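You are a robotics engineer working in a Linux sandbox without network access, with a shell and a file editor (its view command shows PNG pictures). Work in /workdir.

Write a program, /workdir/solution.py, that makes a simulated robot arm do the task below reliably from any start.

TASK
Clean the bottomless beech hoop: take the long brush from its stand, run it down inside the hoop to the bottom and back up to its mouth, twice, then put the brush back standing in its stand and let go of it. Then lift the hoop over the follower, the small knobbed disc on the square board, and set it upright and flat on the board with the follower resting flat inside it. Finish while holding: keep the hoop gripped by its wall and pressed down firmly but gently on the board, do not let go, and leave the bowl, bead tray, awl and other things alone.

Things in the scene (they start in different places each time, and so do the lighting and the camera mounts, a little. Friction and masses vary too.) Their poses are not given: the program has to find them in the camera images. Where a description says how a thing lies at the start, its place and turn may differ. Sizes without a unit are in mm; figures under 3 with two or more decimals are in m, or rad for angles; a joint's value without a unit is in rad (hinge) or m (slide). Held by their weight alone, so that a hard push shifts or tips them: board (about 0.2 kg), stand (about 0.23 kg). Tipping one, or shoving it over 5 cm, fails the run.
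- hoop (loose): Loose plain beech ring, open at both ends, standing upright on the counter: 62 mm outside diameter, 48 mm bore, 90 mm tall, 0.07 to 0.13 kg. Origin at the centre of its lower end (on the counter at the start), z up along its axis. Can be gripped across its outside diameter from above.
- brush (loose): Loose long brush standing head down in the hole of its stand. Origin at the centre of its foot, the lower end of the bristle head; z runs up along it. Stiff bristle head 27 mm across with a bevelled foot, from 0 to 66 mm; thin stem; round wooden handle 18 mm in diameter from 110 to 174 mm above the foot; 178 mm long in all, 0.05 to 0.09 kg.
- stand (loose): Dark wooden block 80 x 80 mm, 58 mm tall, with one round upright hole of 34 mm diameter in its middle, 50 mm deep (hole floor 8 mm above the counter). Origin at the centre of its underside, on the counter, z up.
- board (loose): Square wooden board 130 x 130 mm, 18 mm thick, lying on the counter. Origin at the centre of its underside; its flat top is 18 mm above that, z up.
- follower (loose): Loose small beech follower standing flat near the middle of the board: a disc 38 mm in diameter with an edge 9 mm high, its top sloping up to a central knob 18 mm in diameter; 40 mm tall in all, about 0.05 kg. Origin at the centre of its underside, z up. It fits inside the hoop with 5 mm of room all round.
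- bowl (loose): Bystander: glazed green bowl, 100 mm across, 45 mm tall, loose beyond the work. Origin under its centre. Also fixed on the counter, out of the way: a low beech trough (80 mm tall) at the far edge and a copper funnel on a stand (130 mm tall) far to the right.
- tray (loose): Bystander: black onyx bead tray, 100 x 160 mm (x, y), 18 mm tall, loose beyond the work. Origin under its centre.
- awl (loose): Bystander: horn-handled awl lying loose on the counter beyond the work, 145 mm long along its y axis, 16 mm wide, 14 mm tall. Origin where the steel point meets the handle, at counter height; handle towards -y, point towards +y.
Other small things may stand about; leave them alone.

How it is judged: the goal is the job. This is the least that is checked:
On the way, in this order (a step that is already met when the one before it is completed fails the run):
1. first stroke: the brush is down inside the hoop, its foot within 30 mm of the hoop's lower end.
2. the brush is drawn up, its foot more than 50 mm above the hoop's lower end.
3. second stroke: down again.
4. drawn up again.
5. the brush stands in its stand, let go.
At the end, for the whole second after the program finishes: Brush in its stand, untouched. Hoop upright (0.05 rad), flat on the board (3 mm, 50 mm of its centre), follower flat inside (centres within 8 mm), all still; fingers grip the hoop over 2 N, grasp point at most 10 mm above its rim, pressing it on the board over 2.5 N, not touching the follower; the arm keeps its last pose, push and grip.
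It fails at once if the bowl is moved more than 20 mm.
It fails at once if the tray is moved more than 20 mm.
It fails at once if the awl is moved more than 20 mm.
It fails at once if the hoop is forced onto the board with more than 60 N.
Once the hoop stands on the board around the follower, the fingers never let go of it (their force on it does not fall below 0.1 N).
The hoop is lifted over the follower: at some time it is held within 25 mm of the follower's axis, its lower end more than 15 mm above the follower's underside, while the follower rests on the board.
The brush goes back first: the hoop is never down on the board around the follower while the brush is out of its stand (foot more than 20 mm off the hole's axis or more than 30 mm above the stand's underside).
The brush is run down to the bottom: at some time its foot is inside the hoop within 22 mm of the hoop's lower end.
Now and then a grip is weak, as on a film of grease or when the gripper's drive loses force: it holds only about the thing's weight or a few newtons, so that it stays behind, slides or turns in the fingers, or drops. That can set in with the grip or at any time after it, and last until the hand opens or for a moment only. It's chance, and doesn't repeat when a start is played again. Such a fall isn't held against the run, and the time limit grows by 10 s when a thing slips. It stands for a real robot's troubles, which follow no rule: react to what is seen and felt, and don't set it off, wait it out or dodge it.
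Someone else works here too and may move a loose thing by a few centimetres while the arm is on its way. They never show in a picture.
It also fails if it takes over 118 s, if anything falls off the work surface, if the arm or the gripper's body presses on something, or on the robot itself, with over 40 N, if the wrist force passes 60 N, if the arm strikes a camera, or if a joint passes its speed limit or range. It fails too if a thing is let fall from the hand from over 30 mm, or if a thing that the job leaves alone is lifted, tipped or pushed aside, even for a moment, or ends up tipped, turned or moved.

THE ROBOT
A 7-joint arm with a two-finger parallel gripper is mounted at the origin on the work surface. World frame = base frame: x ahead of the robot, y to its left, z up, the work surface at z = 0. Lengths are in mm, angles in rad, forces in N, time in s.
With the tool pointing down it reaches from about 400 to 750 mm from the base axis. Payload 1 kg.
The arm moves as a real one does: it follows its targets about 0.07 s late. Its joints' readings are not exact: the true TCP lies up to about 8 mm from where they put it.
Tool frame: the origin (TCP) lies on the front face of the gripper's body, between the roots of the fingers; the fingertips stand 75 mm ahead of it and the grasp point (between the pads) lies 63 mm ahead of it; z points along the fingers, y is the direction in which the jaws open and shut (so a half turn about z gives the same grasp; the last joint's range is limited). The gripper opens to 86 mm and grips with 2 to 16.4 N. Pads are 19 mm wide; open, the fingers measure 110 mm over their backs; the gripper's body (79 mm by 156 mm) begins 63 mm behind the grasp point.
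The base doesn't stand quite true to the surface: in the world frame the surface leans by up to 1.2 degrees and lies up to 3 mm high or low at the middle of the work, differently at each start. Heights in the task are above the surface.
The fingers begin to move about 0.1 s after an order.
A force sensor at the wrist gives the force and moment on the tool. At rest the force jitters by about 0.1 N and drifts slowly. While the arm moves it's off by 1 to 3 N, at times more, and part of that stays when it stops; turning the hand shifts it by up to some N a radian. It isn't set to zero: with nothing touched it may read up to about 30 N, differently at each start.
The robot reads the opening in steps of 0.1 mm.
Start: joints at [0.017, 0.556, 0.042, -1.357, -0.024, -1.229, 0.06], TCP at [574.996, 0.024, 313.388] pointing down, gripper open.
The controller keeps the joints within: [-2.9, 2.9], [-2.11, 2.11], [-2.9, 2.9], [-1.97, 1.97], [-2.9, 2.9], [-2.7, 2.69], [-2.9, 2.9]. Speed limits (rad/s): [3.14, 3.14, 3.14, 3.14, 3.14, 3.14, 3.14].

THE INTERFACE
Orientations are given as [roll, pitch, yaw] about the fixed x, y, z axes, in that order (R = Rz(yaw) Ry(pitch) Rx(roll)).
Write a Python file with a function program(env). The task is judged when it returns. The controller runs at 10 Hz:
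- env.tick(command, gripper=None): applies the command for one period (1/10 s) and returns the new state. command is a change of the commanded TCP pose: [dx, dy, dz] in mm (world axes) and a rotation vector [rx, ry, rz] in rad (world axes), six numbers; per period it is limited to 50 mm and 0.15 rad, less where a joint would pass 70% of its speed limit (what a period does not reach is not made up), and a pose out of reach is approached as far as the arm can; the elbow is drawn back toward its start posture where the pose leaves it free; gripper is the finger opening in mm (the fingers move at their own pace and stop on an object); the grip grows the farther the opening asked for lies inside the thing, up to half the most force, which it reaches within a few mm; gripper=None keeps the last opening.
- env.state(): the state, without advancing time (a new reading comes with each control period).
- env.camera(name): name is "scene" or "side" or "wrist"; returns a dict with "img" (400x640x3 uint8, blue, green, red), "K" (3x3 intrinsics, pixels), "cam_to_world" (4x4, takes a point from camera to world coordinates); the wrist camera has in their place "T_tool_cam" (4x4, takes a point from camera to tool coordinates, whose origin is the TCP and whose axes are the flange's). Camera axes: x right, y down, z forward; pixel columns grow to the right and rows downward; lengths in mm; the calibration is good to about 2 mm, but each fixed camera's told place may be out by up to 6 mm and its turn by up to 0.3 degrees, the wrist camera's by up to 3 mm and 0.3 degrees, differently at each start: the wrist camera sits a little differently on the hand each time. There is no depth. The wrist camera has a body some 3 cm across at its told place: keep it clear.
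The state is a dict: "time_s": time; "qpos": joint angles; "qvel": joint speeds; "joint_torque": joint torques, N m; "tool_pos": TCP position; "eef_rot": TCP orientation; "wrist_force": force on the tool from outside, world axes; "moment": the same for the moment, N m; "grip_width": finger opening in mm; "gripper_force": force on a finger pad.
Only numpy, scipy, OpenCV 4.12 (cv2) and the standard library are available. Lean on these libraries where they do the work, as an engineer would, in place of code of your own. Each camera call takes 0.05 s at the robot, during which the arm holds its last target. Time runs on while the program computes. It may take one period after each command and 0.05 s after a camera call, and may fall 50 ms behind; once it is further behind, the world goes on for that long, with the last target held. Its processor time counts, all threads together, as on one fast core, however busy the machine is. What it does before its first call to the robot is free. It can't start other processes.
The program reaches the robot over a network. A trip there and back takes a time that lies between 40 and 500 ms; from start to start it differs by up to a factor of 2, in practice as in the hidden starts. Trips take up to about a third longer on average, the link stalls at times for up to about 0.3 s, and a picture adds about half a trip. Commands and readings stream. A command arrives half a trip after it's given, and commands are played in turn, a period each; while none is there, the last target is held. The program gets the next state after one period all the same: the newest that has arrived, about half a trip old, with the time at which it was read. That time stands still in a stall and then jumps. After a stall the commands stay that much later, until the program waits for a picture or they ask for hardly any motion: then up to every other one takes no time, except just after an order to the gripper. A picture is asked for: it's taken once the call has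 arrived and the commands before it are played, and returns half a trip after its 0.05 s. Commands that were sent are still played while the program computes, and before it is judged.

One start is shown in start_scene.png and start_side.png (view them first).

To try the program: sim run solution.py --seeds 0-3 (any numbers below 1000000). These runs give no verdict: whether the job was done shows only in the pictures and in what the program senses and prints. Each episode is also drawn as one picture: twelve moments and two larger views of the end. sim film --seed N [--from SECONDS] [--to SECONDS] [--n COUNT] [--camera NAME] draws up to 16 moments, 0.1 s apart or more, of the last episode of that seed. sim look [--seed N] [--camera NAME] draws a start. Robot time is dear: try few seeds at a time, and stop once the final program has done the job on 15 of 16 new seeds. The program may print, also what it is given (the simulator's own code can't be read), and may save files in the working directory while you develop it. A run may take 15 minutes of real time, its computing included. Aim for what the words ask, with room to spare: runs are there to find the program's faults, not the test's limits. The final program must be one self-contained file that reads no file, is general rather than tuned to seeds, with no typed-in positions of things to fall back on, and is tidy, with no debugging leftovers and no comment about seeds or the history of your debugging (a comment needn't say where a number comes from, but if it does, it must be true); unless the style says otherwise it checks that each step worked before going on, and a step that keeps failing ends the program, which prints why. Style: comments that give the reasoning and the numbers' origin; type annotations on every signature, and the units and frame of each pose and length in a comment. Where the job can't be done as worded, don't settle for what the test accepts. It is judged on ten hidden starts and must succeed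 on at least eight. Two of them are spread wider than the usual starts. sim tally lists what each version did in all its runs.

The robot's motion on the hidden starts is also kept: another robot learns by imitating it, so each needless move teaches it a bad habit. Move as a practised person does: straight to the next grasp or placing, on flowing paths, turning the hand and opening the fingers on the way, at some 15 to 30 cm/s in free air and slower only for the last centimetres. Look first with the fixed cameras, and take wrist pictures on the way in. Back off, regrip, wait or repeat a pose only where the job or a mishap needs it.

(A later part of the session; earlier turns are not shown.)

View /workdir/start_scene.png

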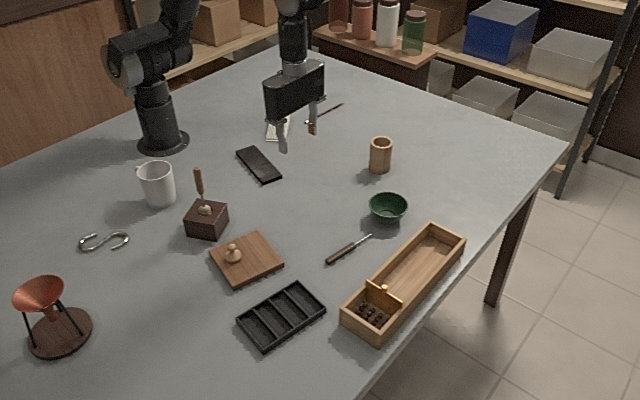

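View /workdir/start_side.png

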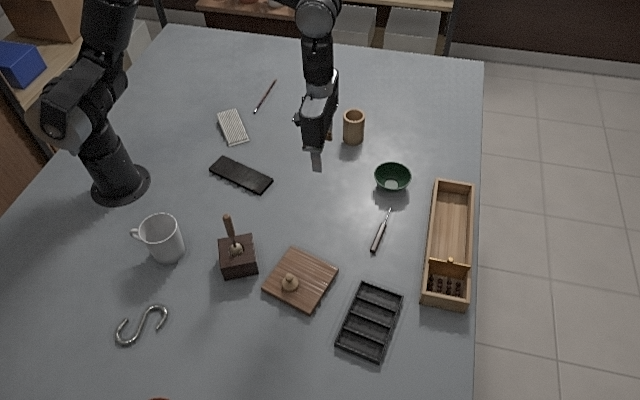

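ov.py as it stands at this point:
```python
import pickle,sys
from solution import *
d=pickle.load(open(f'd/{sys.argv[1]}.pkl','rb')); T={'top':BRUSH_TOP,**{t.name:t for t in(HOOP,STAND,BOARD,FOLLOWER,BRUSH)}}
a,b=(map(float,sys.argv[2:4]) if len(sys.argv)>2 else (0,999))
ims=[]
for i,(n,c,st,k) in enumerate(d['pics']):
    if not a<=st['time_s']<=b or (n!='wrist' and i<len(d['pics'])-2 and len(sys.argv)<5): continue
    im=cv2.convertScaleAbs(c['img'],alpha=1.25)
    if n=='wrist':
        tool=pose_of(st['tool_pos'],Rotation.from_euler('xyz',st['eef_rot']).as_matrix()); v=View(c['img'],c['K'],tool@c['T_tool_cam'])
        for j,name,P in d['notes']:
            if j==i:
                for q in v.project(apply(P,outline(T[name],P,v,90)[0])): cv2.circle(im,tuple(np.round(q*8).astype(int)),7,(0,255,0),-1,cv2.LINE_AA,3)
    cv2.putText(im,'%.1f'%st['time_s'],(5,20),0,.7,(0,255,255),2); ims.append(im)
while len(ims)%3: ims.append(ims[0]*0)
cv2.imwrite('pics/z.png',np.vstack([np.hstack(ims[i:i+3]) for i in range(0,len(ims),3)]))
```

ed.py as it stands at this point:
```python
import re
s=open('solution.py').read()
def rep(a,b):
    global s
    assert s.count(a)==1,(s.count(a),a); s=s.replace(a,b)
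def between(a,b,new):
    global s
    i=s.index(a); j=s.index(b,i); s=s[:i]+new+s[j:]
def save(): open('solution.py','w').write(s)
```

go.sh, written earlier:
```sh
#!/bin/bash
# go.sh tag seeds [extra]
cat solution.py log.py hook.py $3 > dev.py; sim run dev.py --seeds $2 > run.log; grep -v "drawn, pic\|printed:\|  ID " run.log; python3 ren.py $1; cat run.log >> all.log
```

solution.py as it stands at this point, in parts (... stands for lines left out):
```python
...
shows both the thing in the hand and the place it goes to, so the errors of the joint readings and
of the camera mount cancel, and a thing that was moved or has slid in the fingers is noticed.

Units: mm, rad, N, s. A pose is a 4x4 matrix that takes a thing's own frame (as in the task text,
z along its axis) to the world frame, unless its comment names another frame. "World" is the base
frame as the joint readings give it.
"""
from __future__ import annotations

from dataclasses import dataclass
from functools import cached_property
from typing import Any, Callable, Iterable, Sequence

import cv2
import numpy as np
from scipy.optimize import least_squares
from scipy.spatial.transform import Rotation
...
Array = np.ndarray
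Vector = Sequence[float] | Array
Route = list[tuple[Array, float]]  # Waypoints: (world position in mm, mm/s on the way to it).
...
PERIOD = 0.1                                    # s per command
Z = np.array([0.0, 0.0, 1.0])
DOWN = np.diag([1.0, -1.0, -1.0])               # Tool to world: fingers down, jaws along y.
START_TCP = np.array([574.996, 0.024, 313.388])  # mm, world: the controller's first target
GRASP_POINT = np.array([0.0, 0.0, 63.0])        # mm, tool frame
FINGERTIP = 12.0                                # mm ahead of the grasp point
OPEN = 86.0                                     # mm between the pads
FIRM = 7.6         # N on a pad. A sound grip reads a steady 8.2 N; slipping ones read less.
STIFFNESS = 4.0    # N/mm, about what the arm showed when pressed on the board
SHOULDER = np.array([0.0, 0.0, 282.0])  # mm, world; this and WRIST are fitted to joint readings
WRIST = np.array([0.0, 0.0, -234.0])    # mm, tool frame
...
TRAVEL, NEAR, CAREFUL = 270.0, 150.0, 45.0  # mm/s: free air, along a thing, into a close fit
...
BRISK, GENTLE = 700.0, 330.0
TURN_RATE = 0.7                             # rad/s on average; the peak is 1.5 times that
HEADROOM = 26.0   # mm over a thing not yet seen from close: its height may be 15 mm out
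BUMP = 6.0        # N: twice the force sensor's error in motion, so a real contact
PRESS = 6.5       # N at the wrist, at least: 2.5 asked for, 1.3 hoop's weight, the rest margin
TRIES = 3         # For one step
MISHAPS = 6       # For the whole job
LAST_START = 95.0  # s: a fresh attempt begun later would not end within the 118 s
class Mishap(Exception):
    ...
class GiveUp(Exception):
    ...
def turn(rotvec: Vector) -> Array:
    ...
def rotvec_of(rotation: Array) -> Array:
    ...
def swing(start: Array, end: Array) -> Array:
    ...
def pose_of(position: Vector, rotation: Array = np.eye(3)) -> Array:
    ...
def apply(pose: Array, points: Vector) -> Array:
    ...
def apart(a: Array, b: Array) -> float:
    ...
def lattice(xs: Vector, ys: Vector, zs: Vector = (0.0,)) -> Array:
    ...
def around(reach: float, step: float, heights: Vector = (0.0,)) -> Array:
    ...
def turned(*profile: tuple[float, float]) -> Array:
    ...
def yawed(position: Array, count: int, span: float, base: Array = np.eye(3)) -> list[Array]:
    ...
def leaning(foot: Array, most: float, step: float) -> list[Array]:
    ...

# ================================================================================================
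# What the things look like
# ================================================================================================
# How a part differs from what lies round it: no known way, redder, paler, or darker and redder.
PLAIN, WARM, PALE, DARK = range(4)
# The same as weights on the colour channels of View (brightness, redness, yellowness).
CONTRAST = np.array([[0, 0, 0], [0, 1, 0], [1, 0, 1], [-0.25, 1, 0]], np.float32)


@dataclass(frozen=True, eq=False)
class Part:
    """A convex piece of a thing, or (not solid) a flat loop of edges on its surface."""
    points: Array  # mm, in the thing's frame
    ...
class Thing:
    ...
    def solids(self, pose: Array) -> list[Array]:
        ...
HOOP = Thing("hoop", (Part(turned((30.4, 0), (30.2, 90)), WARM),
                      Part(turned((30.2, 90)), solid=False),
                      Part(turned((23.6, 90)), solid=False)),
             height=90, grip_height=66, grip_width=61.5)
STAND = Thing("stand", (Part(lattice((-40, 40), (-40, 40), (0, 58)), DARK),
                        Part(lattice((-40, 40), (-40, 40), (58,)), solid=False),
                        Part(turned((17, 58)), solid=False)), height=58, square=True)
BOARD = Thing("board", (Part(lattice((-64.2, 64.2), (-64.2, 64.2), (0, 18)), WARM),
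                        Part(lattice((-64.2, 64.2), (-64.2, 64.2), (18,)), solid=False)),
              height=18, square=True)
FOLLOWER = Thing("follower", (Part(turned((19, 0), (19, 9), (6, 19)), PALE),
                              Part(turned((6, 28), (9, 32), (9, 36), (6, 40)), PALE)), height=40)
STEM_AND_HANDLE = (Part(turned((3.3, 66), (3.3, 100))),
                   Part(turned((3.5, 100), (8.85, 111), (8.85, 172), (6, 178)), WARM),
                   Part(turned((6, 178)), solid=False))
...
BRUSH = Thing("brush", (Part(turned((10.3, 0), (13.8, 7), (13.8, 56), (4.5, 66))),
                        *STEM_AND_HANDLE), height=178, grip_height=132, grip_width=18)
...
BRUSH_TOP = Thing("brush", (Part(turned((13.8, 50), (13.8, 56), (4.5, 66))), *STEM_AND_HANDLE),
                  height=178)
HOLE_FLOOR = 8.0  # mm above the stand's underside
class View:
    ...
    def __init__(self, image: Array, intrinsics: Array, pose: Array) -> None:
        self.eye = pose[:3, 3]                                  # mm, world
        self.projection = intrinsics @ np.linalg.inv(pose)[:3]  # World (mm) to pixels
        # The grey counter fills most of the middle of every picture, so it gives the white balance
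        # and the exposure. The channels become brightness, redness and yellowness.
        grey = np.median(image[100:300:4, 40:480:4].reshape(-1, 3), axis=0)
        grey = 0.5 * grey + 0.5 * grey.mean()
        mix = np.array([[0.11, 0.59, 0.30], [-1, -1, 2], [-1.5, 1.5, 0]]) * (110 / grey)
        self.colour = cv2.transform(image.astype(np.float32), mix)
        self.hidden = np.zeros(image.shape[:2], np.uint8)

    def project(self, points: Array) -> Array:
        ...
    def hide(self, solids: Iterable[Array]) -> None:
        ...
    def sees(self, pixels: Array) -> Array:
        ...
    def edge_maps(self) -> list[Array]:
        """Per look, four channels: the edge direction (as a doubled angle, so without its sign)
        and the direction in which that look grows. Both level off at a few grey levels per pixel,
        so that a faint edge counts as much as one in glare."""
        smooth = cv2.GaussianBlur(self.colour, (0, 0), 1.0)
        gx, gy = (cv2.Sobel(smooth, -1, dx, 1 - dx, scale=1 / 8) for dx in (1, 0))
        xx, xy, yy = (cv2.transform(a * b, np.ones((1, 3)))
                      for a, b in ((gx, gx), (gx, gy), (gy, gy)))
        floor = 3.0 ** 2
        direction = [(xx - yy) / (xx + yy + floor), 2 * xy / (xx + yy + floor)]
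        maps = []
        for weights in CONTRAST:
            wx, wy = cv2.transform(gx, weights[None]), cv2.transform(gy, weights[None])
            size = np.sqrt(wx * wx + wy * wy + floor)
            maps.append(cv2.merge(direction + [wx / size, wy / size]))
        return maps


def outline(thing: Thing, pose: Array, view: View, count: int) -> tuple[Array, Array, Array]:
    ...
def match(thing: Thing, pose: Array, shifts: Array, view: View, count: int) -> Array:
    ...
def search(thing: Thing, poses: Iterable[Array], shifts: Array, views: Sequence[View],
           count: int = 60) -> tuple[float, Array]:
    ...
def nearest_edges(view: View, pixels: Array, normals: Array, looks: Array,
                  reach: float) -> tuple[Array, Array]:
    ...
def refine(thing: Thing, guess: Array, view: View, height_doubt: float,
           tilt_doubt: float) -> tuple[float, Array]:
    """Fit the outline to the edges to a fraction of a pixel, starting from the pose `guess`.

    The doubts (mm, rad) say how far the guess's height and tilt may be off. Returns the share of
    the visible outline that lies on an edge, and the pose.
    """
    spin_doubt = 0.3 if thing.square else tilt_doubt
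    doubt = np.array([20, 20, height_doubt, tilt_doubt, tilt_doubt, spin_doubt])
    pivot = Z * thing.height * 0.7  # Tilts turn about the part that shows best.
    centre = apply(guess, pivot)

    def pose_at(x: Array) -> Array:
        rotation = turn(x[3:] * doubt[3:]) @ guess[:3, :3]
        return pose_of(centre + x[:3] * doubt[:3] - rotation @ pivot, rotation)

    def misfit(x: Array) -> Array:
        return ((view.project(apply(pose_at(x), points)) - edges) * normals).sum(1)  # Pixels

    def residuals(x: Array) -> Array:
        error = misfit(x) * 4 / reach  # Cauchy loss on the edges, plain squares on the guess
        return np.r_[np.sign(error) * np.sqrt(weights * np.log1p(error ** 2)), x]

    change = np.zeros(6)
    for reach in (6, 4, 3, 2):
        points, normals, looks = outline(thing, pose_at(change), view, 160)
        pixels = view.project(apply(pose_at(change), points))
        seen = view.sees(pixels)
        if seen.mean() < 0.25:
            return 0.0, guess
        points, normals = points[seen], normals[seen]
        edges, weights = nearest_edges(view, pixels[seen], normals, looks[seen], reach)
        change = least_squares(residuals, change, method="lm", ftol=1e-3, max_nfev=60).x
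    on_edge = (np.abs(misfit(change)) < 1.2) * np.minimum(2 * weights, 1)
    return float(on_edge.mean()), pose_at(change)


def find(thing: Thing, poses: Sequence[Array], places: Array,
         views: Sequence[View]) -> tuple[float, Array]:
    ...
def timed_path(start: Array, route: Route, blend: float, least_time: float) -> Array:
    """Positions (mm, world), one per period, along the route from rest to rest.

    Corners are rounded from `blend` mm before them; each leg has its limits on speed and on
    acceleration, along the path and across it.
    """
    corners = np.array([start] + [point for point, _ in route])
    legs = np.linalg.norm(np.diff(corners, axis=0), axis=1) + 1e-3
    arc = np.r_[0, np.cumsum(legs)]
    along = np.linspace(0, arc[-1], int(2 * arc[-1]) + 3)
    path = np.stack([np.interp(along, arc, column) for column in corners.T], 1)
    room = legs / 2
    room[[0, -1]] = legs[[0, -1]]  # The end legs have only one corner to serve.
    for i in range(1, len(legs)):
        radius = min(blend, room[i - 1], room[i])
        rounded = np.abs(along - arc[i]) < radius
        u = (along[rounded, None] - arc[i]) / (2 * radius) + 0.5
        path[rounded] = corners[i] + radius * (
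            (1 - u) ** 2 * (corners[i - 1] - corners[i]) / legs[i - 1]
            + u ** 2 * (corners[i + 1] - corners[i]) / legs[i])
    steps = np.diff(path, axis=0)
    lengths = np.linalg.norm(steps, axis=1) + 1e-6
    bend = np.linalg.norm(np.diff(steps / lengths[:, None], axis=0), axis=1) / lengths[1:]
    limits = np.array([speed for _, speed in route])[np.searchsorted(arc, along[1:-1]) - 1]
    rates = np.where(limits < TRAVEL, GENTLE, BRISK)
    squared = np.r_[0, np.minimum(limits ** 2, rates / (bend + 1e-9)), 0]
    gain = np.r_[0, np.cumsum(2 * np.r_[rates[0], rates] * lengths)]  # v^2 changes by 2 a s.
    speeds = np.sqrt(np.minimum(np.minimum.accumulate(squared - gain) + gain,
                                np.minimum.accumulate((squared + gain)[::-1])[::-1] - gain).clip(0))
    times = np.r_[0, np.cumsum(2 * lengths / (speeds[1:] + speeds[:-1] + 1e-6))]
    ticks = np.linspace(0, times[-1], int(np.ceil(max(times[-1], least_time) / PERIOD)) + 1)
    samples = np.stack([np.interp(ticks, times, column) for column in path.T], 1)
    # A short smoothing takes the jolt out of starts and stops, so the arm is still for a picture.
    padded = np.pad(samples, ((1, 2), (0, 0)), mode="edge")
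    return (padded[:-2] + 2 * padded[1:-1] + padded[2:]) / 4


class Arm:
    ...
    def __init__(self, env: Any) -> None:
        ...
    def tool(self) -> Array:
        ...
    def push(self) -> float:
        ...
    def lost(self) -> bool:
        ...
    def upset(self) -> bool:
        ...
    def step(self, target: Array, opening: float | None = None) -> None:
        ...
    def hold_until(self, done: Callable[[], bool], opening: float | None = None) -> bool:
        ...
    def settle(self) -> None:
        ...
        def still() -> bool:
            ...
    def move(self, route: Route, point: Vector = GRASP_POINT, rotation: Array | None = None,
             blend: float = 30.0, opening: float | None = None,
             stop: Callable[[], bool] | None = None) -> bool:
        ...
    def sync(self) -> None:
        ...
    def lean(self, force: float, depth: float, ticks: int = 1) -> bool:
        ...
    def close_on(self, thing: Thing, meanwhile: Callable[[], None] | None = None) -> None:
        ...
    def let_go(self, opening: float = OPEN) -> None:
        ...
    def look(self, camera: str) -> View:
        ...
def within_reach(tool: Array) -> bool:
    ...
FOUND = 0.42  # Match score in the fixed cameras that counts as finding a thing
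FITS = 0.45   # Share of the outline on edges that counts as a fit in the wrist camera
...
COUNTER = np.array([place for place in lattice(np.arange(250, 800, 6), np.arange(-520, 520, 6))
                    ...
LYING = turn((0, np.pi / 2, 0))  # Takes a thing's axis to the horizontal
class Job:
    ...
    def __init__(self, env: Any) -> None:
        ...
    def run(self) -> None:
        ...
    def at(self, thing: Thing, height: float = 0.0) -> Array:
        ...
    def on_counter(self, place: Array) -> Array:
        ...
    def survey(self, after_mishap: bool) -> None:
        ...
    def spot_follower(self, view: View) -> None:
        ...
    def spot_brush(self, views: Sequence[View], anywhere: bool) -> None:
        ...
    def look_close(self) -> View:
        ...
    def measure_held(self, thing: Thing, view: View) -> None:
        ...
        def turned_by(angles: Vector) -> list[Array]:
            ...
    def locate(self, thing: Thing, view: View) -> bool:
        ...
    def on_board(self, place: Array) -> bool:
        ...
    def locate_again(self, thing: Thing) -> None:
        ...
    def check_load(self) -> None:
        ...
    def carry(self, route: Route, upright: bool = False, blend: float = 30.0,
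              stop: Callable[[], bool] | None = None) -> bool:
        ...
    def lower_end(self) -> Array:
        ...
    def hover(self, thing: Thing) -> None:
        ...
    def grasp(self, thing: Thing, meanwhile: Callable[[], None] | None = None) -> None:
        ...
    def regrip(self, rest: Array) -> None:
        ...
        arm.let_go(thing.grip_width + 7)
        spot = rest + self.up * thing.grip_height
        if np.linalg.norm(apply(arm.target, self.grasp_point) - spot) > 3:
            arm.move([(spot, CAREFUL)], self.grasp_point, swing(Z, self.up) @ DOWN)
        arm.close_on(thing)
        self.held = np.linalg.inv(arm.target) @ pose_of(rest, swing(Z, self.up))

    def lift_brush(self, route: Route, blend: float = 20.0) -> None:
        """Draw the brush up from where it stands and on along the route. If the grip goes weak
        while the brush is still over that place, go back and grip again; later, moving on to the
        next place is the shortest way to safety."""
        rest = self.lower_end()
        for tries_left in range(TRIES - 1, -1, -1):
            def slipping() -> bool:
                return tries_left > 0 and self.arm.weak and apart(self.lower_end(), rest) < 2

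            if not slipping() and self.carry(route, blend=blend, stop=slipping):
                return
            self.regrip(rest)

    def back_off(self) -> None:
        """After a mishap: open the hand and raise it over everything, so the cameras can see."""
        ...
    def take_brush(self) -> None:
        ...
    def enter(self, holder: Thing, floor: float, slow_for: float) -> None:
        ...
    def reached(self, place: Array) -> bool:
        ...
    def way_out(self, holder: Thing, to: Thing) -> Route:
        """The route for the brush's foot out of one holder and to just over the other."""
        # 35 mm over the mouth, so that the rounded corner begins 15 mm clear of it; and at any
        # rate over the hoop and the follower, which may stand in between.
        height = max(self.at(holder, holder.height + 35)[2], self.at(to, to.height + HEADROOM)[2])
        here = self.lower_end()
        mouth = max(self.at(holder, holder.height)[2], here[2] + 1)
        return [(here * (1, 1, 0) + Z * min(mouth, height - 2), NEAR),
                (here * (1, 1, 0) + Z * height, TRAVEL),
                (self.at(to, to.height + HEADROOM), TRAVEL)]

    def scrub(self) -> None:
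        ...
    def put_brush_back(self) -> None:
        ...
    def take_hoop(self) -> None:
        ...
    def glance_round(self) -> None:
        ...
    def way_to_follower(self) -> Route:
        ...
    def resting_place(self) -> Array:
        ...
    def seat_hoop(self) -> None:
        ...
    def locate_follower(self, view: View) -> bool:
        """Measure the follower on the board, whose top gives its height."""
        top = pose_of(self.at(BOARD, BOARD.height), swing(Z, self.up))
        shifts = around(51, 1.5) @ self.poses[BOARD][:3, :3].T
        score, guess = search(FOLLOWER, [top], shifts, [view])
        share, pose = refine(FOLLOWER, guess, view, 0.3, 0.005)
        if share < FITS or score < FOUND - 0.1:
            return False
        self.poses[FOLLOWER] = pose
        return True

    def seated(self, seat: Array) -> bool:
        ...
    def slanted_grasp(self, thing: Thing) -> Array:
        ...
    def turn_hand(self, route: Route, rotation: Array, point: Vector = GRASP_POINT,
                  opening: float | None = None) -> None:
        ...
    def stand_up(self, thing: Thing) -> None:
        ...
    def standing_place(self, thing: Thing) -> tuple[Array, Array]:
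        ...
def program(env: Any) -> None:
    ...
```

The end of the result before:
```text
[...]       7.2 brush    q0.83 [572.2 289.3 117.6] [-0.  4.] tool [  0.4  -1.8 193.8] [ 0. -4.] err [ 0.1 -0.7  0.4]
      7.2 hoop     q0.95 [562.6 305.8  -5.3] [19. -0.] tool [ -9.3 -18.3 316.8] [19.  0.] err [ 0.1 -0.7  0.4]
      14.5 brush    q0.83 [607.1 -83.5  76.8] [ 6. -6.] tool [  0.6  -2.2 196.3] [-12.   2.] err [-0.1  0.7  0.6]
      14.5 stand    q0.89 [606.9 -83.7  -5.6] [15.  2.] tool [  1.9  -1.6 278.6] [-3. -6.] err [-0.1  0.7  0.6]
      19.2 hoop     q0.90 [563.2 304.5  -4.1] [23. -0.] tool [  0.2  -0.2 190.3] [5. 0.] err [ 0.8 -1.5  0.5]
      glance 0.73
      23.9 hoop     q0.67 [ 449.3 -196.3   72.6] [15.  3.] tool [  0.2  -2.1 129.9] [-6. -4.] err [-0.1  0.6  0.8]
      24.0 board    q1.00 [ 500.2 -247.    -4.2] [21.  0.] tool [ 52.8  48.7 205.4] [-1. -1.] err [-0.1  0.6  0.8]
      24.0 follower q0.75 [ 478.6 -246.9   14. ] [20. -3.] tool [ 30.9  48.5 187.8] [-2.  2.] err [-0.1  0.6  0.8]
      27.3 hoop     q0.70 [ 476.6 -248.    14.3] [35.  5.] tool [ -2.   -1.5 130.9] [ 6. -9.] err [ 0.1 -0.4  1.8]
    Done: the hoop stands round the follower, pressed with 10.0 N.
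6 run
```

```bash
cd /workdir; python3 ov.py b6; cat > sp.py <<'E'
import pickle,sys,numpy as np,cv2
rows=[]
for r in sys.argv[1:]:
    d=pickle.load(open(f'd/{r}.pkl','rb')); S=[t[2] for t in d['ticks']]+[p[2] for p in d['pics']]; S=sorted({round(s['time_s'],3):s for s in S}.values(),key=lambda s:s['time_s'])
    t=np.array([s['time_s'] for s in S]); p=np.array([s['tool_pos'] for s in S]); v=np.linalg.norm(np.diff(p,axis=0),axis=1)/np.maximum(np.diff(t),.05)
    im=np.full((380,1500,3),255,np.uint8); k=1480/max(t[-1],30)
    for y in(100,200,300): cv2.line(im,(0,370-y),(1500,370-y),(220,220,220))
    for x in range(0,int(t[-1]),5): cv2.putText(im,str(x),(int(x*k),12),0,.4,(0,0,0))
    def pl(t,y,c): cv2.polylines(im,[np.c_[t*k,370-y].astype(np.int32)],False,c,1,cv2.LINE_AA)
    pl(t[1:],v,(0,0,255)); pl(t,p[:,2],(255,0,0)); pl(t,np.array([s['grip_width'] for s in S]),(0,160,0)); pl(t,np.array([s['wrist_force'][2]-S[0]['wrist_force'][2] for s in S])*5+100,(0,0,0)); pl(t,np.array([s['gripper_force'] for s in S])*5,(200,0,200))
    for q in d['pics']: cv2.circle(im,(int(q[2]['time_s']*k),25),4,(0,140,255),-1)
    rows.append(im)
cv2.imwrite('pics/y.png',np.vstack(rows))
E
python3 sp.py b6 b8
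```

View /workdir/pics/z.png

View /workdir/pics/y.png

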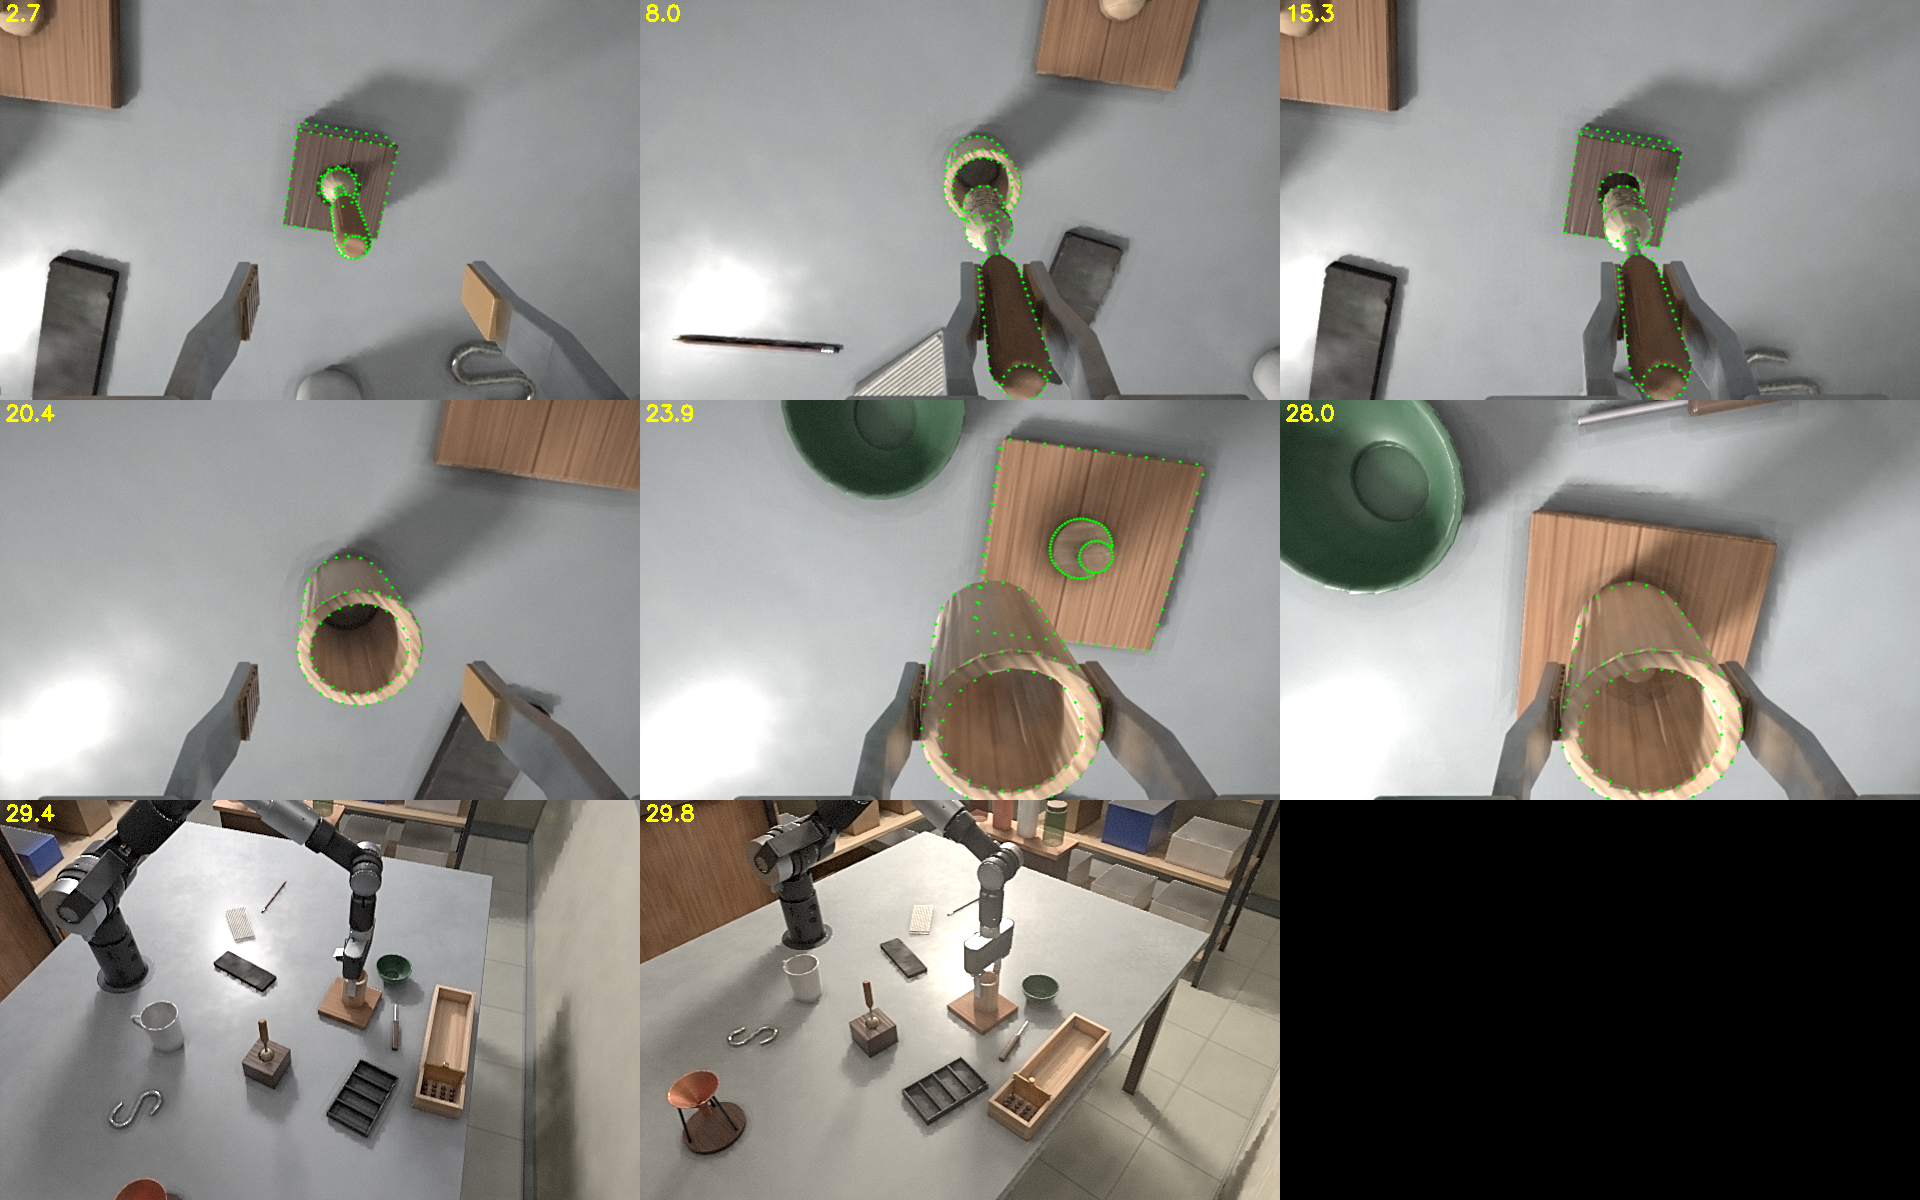

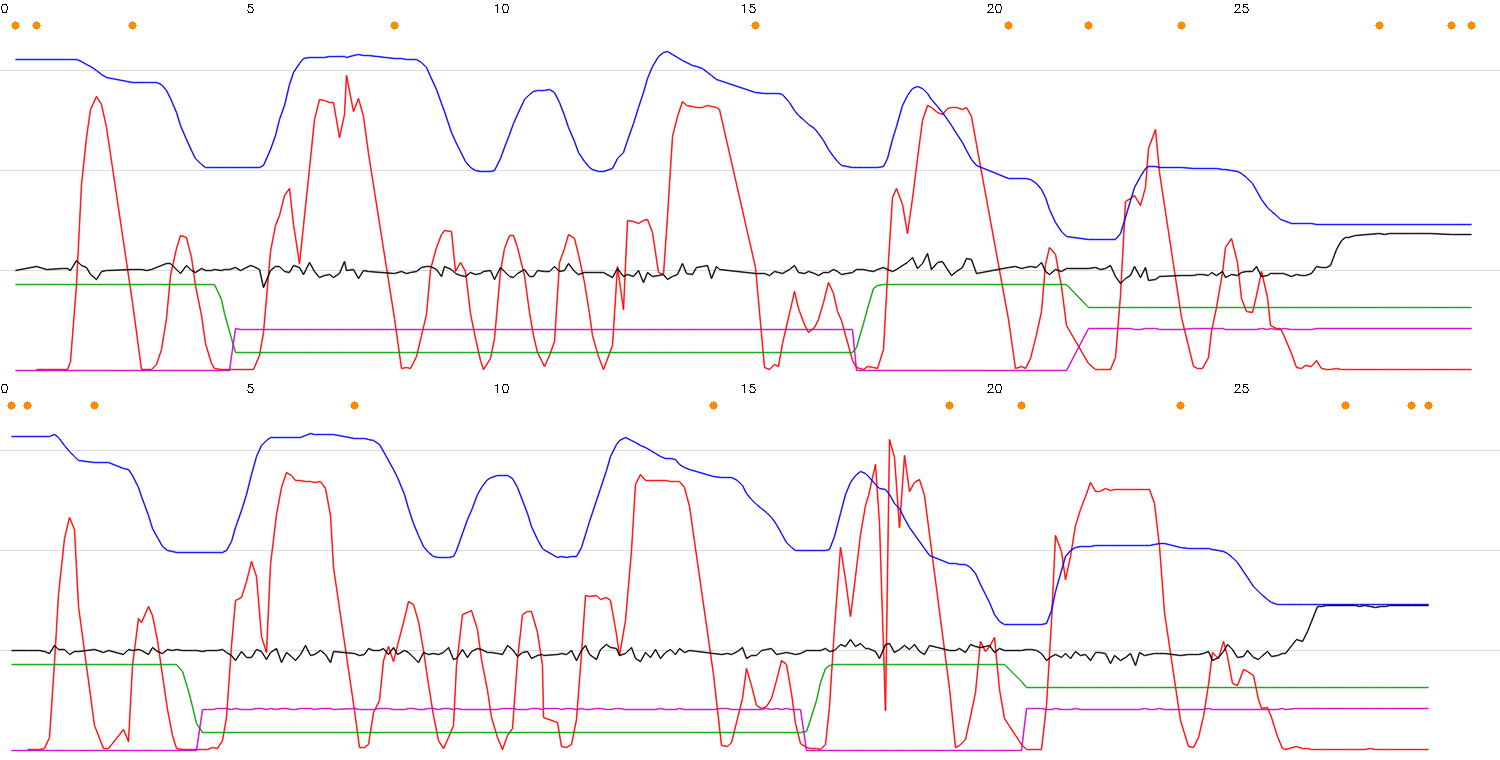

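```bash
cd /workdir; cat > p2.py <<'E'
from ed import *
between("    room = legs / 2","    steps = np.diff(path",'''    headings = np.diff(corners, axis=0) / legs[:, None]
    bends = [i for i in range(1, len(legs)) if np.dot(headings[i - 1], headings[i]) < 0.995]
    room = np.diff(arc[[0, *bends, -1]])
    room[1:-1] /= 2  # A stretch between two corners serves both.
    for k, i in enumerate(bends):
        radius = min(blend, room[k], room[k + 1])
        rounded = np.abs(along - arc[i]) < radius
        u = (along[rounded, None] - arc[i]) / (2 * radius) + 0.5
        ends = [[np.interp(arc[i] + run, arc, column) for column in corners.T]
                for run in (-radius, radius)]
        path[rounded] = (1 - u) ** 2 * ends[0] + 2 * u * (1 - u) * corners[i] + u ** 2 * ends[1]
''')
rep('''    bend = np.linalg.norm(np.diff(steps / lengths[:, None], axis=0), axis=1) / lengths[1:]
''','''    curvature = np.linalg.norm(np.diff(steps / lengths[:, None], axis=0), axis=1) / lengths[1:]
''')
rep("rates / (bend + 1e-9)","rates / (curvature + 1e-9)")
rep("< 0.995]","< 0.99999]")
between("        # 35 mm over the mouth","    def scrub",'''        here, end = self.lower_end(), self.at(to, to.height + HEADROOM)
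        # High enough for the rounded corner to begin clear of the mouth, and in any case for the
        # foot to pass over the hoop. The corner's width leaves the last leg only a slight slope.
        mouth = self.at(holder, holder.height)
        height = max(mouth[2] + 44, self.at(HOOP, HOOP.height + HEADROOM)[2])
        corner = here * (1, 1, 0) + Z * height
        return [(corner - Z * min(height - mouth[2], (height - here[2]) * 0.9), NEAR),
                (corner, TRAVEL), (end, TRAVEL)]

''')
rep("def lift_brush(self, route: Route, blend: float = 20.0)","def lift_brush(self, route: Route)")
rep("self.carry(route, blend=blend, stop=slipping)","self.carry(route, blend=38, stop=slipping)")
rep("    on_edge = (np.abs(misfit(change)) < 1.2) * np.minimum(2 * weights, 1)\n","""    # The round things are faceted, by about 0.6 mm; from close by that is several pixels.
    tolerance = max(1.2, 0.6 * view.focal / np.linalg.norm(centre - view.eye))
    on_edge = (np.abs(misfit(change)) < tolerance) * np.minimum(2 * weights, 1)
""")
rep("        self.projection = intr","        self.focal = intrinsics[0, 0]                           # Pixels\n        self.projection = intr")
save()
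E
python3 p2.py
cat > t8.py <<'E'
import pickle,sys,glob
import solution as S
from solution import *
src=open('solution.py').read()
np.set_printoptions(suppress=True,precision=2,linewidth=220)
items=[]
for f in sorted(glob.glob('d/b*.pkl')):
    d=pickle.load(open(f,'rb'))
    for j,n,P in d['notes']:
        if n=='follower':
            _,c,st,k=d['pics'][j]; tool=pose_of(st['tool_pos'],Rotation.from_euler('xyz',st['eef_rot']).as_matrix()); items.append((c,tool,P)); break
for k in(1.5,3,4.5):
    ns={}; exec(src.replace('[-1.5, 1.5, 0]',f'[-{k}, {k}, 0]').replace('from __future__ import annotations',''),S.__dict__)
    out=[]
    for c,tool,P in items:
        v=S.View(c['img'],c['K'],tool@c['T_tool_cam']); sh=around(60,1.5); m=S.match(S.FOLLOWER,P,sh,v,60); far=np.linalg.norm(sh,axis=1)>6
        q,P2=S.refine(S.FOLLOWER,P,v,.3,.005); out.append((m[~far].max(),m[far].max(),q,np.linalg.norm(P2[:3,3]-P[:3,3])))
    print(k);print(np.array(out).T)
E
python3 t8.py
```

```text
1.5
[[0.63 0.79 0.85 0.69 0.76 0.86 0.43 0.57 0.66]
 [0.25 0.29 0.27 0.28 0.25 0.29 0.27 0.24 0.23]
 [0.82 0.81 0.9  0.76 0.83 0.91 0.57 0.72 0.75]
 [0.13 0.15 0.2  0.37 0.32 0.44 0.31 0.47 0.3 ]]
3
[[0.63 0.82 0.86 0.7  0.78 0.87 0.43 0.6  0.68]
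 [0.26 0.33 0.29 0.29 0.27 0.3  0.3  0.28 0.25]
 [0.81 0.81 0.9  0.76 0.83 0.92 0.56 0.73 0.78]
 [0.15 0.13 0.19 0.35 0.34 0.44 0.34 0.45 0.31]]
4.5
[[0.63 0.84 0.87 0.71 0.81 0.88 0.43 0.65 0.69]
 [0.28 0.36 0.3  0.3  0.29 0.3  0.31 0.33 0.28]
 [0.82 0.81 0.88 0.77 0.84 0.9  0.59 0.73 0.77]
 [0.16 0.21 0.16 0.42 0.36 0.45 0.4  0.41 0.33]]
```

```bash
cd /workdir; python3 - <<'E'
s=open('t8.py').read()
s=s[:s.index('for k in(1.5')]+'''
for a,b in(('',''),('[1, 0, 1]','[0, 0, 0]'),('[1, 0, 1]','[0, 0, 2]'),('[1, 0, 1]','[0, -1, 2]'),('[1, 0, 1]','[0.3, -0.5, 2]'),('[1, 0, 1]','[0.5, -1, 3]'),('floor = 3.0','floor = 2.0')):
    exec(src.replace(a,b) if a else src,S.__dict__)
    out=[];ims=[]
    for c,tool,P in items:
        v=S.View(c['img'],c['K'],tool@c['T_tool_cam']); sh=around(60,1.5); m=S.match(S.FOLLOWER,P,sh,v,60); far=np.linalg.norm(sh,axis=1)>6
        q,P2=S.refine(S.FOLLOWER,P,v,.3,.005); out.append((m[~far].max(),m[far].max(),q))
        ims.append(cv2.resize(cv2.getRectSubPix(c['img'],(100,100),tuple(map(float,v.project(P[None,:3,3])[0]))),(300,300)))
    print(b);print(np.array(out).T)
cv2.imwrite('pics/z.png',np.vstack([np.hstack(ims[:3]),np.hstack(ims[3:6]),np.hstack(ims[6:9])]))
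'''
open('t8.py','w').write(s)
E
python3 t8.py
```

View /workdir/pics/z.png

```text

[[0.63 0.79 0.85 0.69 0.76 0.86 0.43 0.57 0.66]
 [0.25 0.29 0.27 0.28 0.25 0.29 0.27 0.24 0.23]
 [0.82 0.81 0.9  0.76 0.83 0.91 0.57 0.72 0.75]]
[0, 0, 0]
[[0.3  0.35 0.39 0.31 0.34 0.4  0.22 0.27 0.31]
 [0.18 0.14 0.13 0.19 0.12 0.13 0.13 0.15 0.12]
 [0.42 0.32 0.41 0.39 0.29 0.39 0.05 0.38 0.32]]
[0, 0, 2]
[[0.45 0.69 0.71 0.63 0.64 0.74 0.28 0.58 0.58]
 [0.25 0.3  0.29 0.23 0.24 0.25 0.27 0.34 0.24]
 [0.62 0.75 0.81 0.72 0.77 0.84 0.29 0.66 0.67]]
[0, -1, 2]
[[0.45 0.59 0.56 0.5  0.53 0.66 0.36 0.48 0.49]
 [0.25 0.26 0.18 0.29 0.16 0.22 0.15 0.25 0.22]
 [0.64 0.65 0.69 0.58 0.63 0.76 0.27 0.57 0.6 ]]
[0.3, -0.5, 2]
[[0.58 0.75 0.79 0.66 0.71 0.82 0.4  0.57 0.63]
 [0.22 0.26 0.23 0.24 0.22 0.23 0.23 0.27 0.19]
 [0.76 0.79 0.88 0.74 0.81 0.89 0.4  0.68 0.72]]
[0.5, -1, 3]
[[0.61 0.78 0.83 0.68 0.76 0.85 0.46 0.59 0.66]
 [0.25 0.27 0.23 0.27 0.24 0.24 0.22 0.28 0.23]
 [0.78 0.8  0.88 0.74 0.82 0.91 0.54 0.71 0.73]]
floor = 2.0
[[0.65 0.84 0.89 0.72 0.81 0.9  0.5  0.59 0.7 ]
 [0.27 0.33 0.29 0.32 0.29 0.32 0.31 0.27 0.26]
 [0.82 0.81 0.9  0.76 0.83 0.91 0.57 0.72 0.75]]
```

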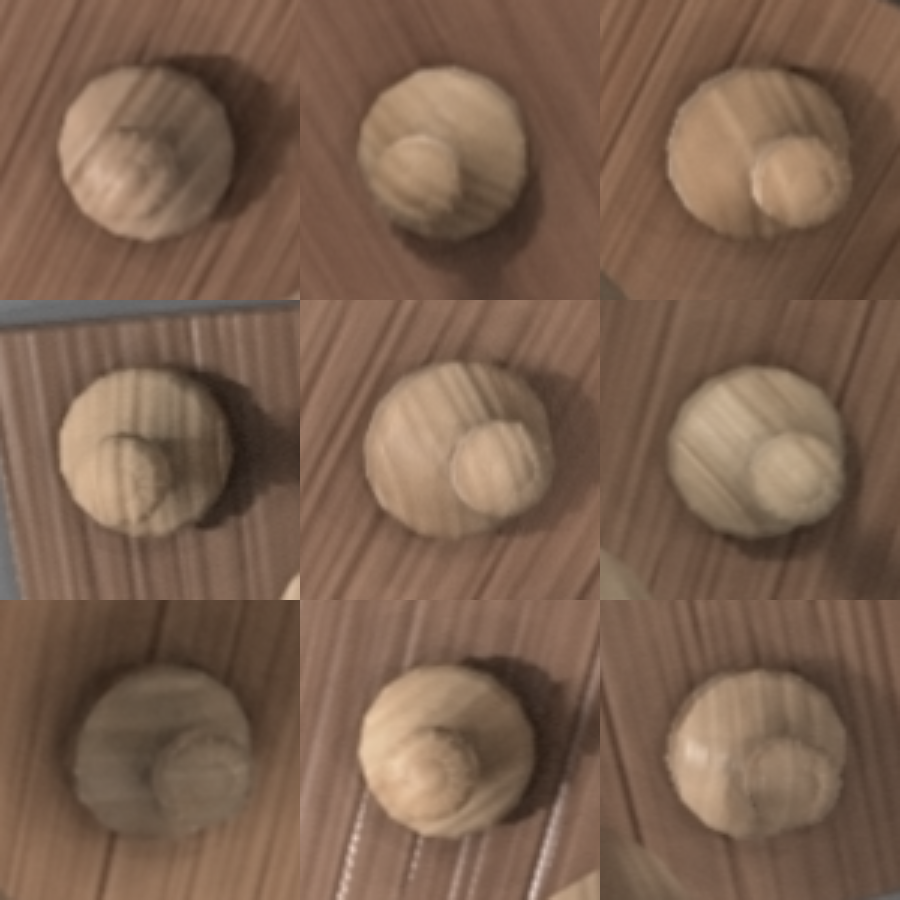

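```bash
cd /workdir; cat > p3.py <<'E'
from ed import *
rep("[1, 0, 1], [-0.25","[1, -1, 2], [-0.25")
rep("floor = 3.0 ** 2","floor = 2.5 ** 2")
rep("if share < FITS or score < FOUND - 0.1:\n            return False\n        self.poses[FOLLOWER]","if share < FITS - 0.1 or score < FOUND - 0.1:  # Wood on wood, often in the hand's shadow\n            return False\n        self.poses[FOLLOWER]")
save()
E
python3 p3.py
python3 - <<'E'
import pickle
ids={int(abs(pickle.load(open(f'/workdir/d/s{s}.pkl','rb'))['scene']['cam_to_world'][0,3])*1000):s for s in range(16)}
open('/workdir/inj0.py','w').write(f'''
IDS={ids}
_tick=Log.tick; _state=Log.state
class I: t0=None; done=False; fake=False; n=0; asked=None
def _f(st):
    if I.fake and st['gripper_force']>5: st=dict(st,gripper_force=5.0)
    return st
def tick(s,c,gripper=None):
    seed=IDS[int(abs(s.pics[0][1]['cam_to_world'][0,3])*1000)]; thing,kind,cond=SPEC[seed]
    if gripper is not None:
        if I.asked is not None and gripper>I.asked+5: I.fake=False; I.n=0; I.asked=None; I.t0=None
        if abs(gripper-(8 if thing=='brush' else 51.5))<1: I.t0=len(s.ticks); I.asked=gripper; I.p0=s.cmd[:3].copy()
    if I.t0 is not None and not I.done:
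        d=s.cmd[:3]-I.p0
        if cond(len(s.ticks)-I.t0,np.hypot(*d[:2]),d[2]):
            I.done=True; print('  INJECT',kind,'at %.1f'%_state(s)['time_s'],d)
            if kind=='fake': I.fake=True
            else: I.n=4; gripper=I.asked+10+(6 if kind=='drop' else 0)
    elif I.n:
        I.n-=1
        if I.n==0: gripper=I.asked
    return _f(_tick(s,c,gripper))
Log.tick=tick; Log.state=lambda s:_f(_state(s))
''')
E
cat inj0.py > inj.py; cat >> inj.py <<'E'
SPEC={1:('brush','drop',lambda n,xy,z:xy>100),
2:('hoop','drop',lambda n,xy,z:xy>60),
3:('brush','drop',lambda n,xy,z:xy>150 and z<60),
4:('hoop','fake',lambda n,xy,z:xy>60)}
E
./go.sh c 1-4 inj.py
```

```text
seed 1: ran (10.93 s, 0.8 s of it while the program computed)
  peaks (forces smoothed over 0.04 s; joint_speed as a share of its limit): {'wrist_N': 1.87, 'joint_speed': 0.14}
      1.8 stand    q0.68 [618.6 -15.1  -3.6] [ 4. -0.] tool [ -3.1 -13.1 291. ] [ 5. -0.] err [0.1 0.3 0.4]
      1.8 brush    q0.86 [618.5 -15.1   4.4] [27. -8.] tool [ -3.1 -13.2 283. ] [28.  7.] err [0.1 0.3 0.4]
      INJECT drop at 5.1 [ -11.8 -116.4  111.7]
    6.0 s: the brush slipped out of the fingers
      find board 0.87 [596. 236.   0.] [0. 0. 1.]
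      find stand 0.85 [621.2 -28.8   0. ] [0. 0. 1.]
      find hoop 0.92 [ 594. -296.    0.] [0. 0. 1.]
      find brush 0.12 [612.2 -51.8   8. ] [ 0.  -0.1  1. ]
      find brush 0.41 [ 604.9 -311.     0. ] [ 0.2 -0.2  1. ]
      find brush 0.86 [ 678.  -181.1   12. ] [-0. -1.  0.]
    7.5 s: the brush lies on its side, standing it up
    Stopped: the brush lies out of reach.
seed 2: ran (38.11 s, 0.88 s of it while the program computed)
  peaks (forces smoothed over 0.04 s; joint_speed as a share of its limit): {'wrist_N': 8.55, 'joint_speed': 0.2}
      3.0 stand    q0.79 [516.9 369.6  -4.4] [11. 17.] tool [ -4.2   3.2 291.7] [ 12. -17.] err [ 0.3 -1.1  0.3]
      3.0 brush    q0.81 [518.  371.3   3.7] [  4. -19.] tool [ -3.1   1.5 283.6] [ 4. 19.] err [ 0.3 -1.1  0.3]
      7.8 brush    q0.93 [473.3  24.7 113.3] [-5. -0.] tool [  0.1  -0.4 199. ] [-3. -1.] err [0.3 1.2 1.4]
      7.9 brush    q0.93 [473.1  24.7 112.7] [-7. -1.] tool [ -0.   -0.4 199.7] [-5. -0.] err [0.3 1.2 1.4]
      7.9 hoop     q0.93 [465.2  27.   -4.2] [  7. -11.] tool [ -8.2  -2.5 316.6] [10.  9.] err [0.3 1.2 1.4]
    9.3 s: weak grip on the brush, gripping again
      16.8 brush    q0.94 [518.4 370.6  73.3] [ -1. -13.] tool [  0.3  -0.7 202. ] [-7.  2.] err [ 0.2 -0.8  0.7]
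      16.8 stand    q0.77 [516.  369.2  -5.4] [18.  1.] tool [ -1.7   1.5 280.7] [ 12. -12.] err [ 0.2 -0.8  0.7]
      21.2 hoop     q0.86 [463.8  25.8  -6.1] [ 14. -14.] tool [ -2.8   3.1 194.4] [10.  2.] err [1.  1.2 1.6]
      glance 0.76
      INJECT drop at 23.6 [ 34.8 -69.   70. ]
    24.1 s: weak grip on the hoop, gripping again
    24.8 s: the hoop slipped out of the fingers
      find board 0.80 [ 589.9 -268.4    0. ] [0. 0. 1.]
      find stand 0.77 [526.7 373.2   0. ] [0. 0. 1.]
      find hoop 0.85 [535.1 -92.5   0. ] [0. 0. 1.]
      find brush 0.77 [524.  373.6   8. ] [0. 0. 1.]
      find brush 0.36 [ 535.2 -102.2    0. ] [ 0.2 -0.2  1. ]
      28.7 hoop     q0.92 [530.7 -88.6  -7.3] [  9. -17.] tool [ -3.7  -2.5 190.6] [-3.  3.] err [ 0.6 -0.3  1. ]
      glance 0.78
      32.0 hoop     q0.64 [ 577.9 -200.8   66.1] [ 16. -19.] tool [ -0.8  -1.4 128.6] [7. 2.] err [-0.2  0.7  0.6]
      32.1 board    q0.79 [ 584.  -263.1  -11.9] [ 11. -15.] tool [  5.9  62.3 205.4] [ 2. -2.] err [-0.2  0.7  0.6]
      32.1 follower q0.82 [ 610.9 -260.1    5.7] [  7. -17.] tool [ 32.6  59.  187.6] [-2.  0.] err [-0.2  0.7  0.6]
      35.1 hoop     q0.72 [ 612.2 -261.7    7.8] [ 1. -8.] tool [ -0.2  -0.2 129. ] [ 1. -6.] err [ 0.5 -0.3  2. ]
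    Done: the hoop stands round the follower, pressed with 8.4 N.
seed 3: ran (29.52 s, 0.42 s of it while the program computed)
  peaks (forces smoothed over 0.04 s; joint_speed as a share of its limit): {'wrist_N': 9.04, 'joint_speed': 0.2}; upsets: ['hoop was moved 25 mm at 2.8 s']
      2.1 stand    q0.73 [483.4  46.7  -8. ] [-1. -2.] tool [ -8.1 -13.9 295.7] [0. 2.] err [ 0.1 -0.2  0.6]
      2.1 brush    q0.79 [483.9  47.7   0.1] [-12. -13.] tool [ -7.5 -14.9 287.6] [-11.  13.] err [ 0.1 -0.2  0.6]
      6.6 brush    q0.90 [ 555.9 -186.3  117.3] [-17.  -1.] tool [  2.   -1.  194.4] [-16.   1.] err [-0.2  0.7  0.7]
      6.6 hoop     q0.98 [ 538.7 -155.    -8. ] [-10. -13.] tool [-15.3 -32.2 319.7] [-10.  13.] err [-0.2  0.7  0.7]
      INJECT drop at 7.6 [  54.7 -204.4   49.2]
    8.3 s: weak grip on the brush, gripping again
      14.8 brush    q0.91 [483.9  47.1  68.2] [-27. -20.] tool [  1.8  -1.8 203.3] [-30.   8.] err [ 0.4 -0.3  1.1]
      14.9 stand    q0.81 [482.8  46.   -9. ] [-7. -6.] tool [  1.    0.2 280.5] [-11.  -6.] err [ 0.4 -0.3  1.1]
      18.8 hoop     q0.90 [ 538.8 -156.5   -7.2] [ -8. -13.] tool [ -0.6   2.6 190.8] [3. 0.] err [0.1 0.6 0.6]
      glance 0.74
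      23.3 hoop     q0.74 [532.2 297.2  71.1] [-16. -12.] tool [ -0.3  -1.2 129.2] [-8. -1.] err [ 0.5 -1.5  0.3]
      23.3 board    q0.95 [530.  325.7  -6.5] [ -6. -13.] tool [ -3.3 -28.7 207.1] [3. 1.] err [ 0.5 -1.5  0.3]
      23.3 follower q0.78 [562.5 357.2  11.8] [-23. -13.] tool [ 29.3 -60.5 189.5] [-15.   0.] err [ 0.5 -1.5  0.3]
      26.5 hoop     q0.77 [561.8 358.3  15.3] [  8. -13.] tool [ -1.4  -1.2 127.6] [10. -3.] err [0.2 0.9 1.9]
    Done: the hoop stands round the follower, pressed with 8.4 N.
seed 4: ran (31.58 s, 0.41 s of it while the program computed)
  peaks (forces smoothed over 0.04 s; joint_speed as a share of its limit): {'wrist_N': 10.46, 'joint_speed': 0.18}
      2.7 stand    q0.81 [468.3 289.8  -8.5] [ 2. -9.] tool [  6.1   1.  295.8] [2. 9.] err [-0.3 -0.7  0.3]
      2.7 brush    q0.76 [469.7 290.7  -0.5] [16. -2.] tool [  7.5   0.1 287.8] [16.  1.] err [-0.3 -0.7  0.3]
      7.7 brush    q0.88 [482.9  -1.4 120.2] [3. 8.] tool [ -2.1   0.5 193. ] [ 7. -8.] err [-0.   0.2  2.2]
      7.7 hoop     q0.89 [490.9   1.7  -2.3] [22.  3.] tool [  5.5  -2.5 315.5] [26. -3.] err [-0.   0.2  2.2]
      14.4 brush    q0.92 [468.6 289.8  75.3] [19. -4.] tool [ -2.   -0.1 193.6] [ 4. -3.] err [-0.  -0.1  0.5]
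      14.5 stand    q0.81 [468.1 289.4  -4.4] [25.  4.] tool [ -1.4   0.8 273.3] [ 10. -11.] err [-0.  -0.1  0.5]
      18.7 hoop     q0.95 [491.1   1.   -2.8] [28. -1.] tool [  0.1   1.  192.6] [9. 4.] err [0.5 0.4 1. ]
      glance 0.73
      INJECT fake at 21.0 [-12.5 -79.8  75.9]
    21.2 s: weak grip on the hoop, gripping again
      25.5 hoop     q0.74 [ 454.1 -237.8   74.7] [26. -4.] tool [  0.1  -1.5 127.6] [-1.  1.] err [0.4 1.2 0.2]
      25.5 board    q0.91 [ 496.7 -308.8   -3. ] [27. -5.] tool [ 44.7  69.7 203.9] [-0.  2.] err [0.4 1.2 0.2]
      25.5 follower q0.82 [ 504.4 -300.2   14.5] [25. -1.] tool [ 51.9  61.1 186.2] [-3. -2.] err [0.4 1.2 0.2]
      28.6 hoop     q0.64 [ 504.2 -301.4   15.4] [24.  5.] tool [ -0.   -0.7 128.3] [-6. -4.] err [ 0.  -0.3  1.8]
    Done: the hoop stands round the follower, pressed with 10.0 N.
4 run
```

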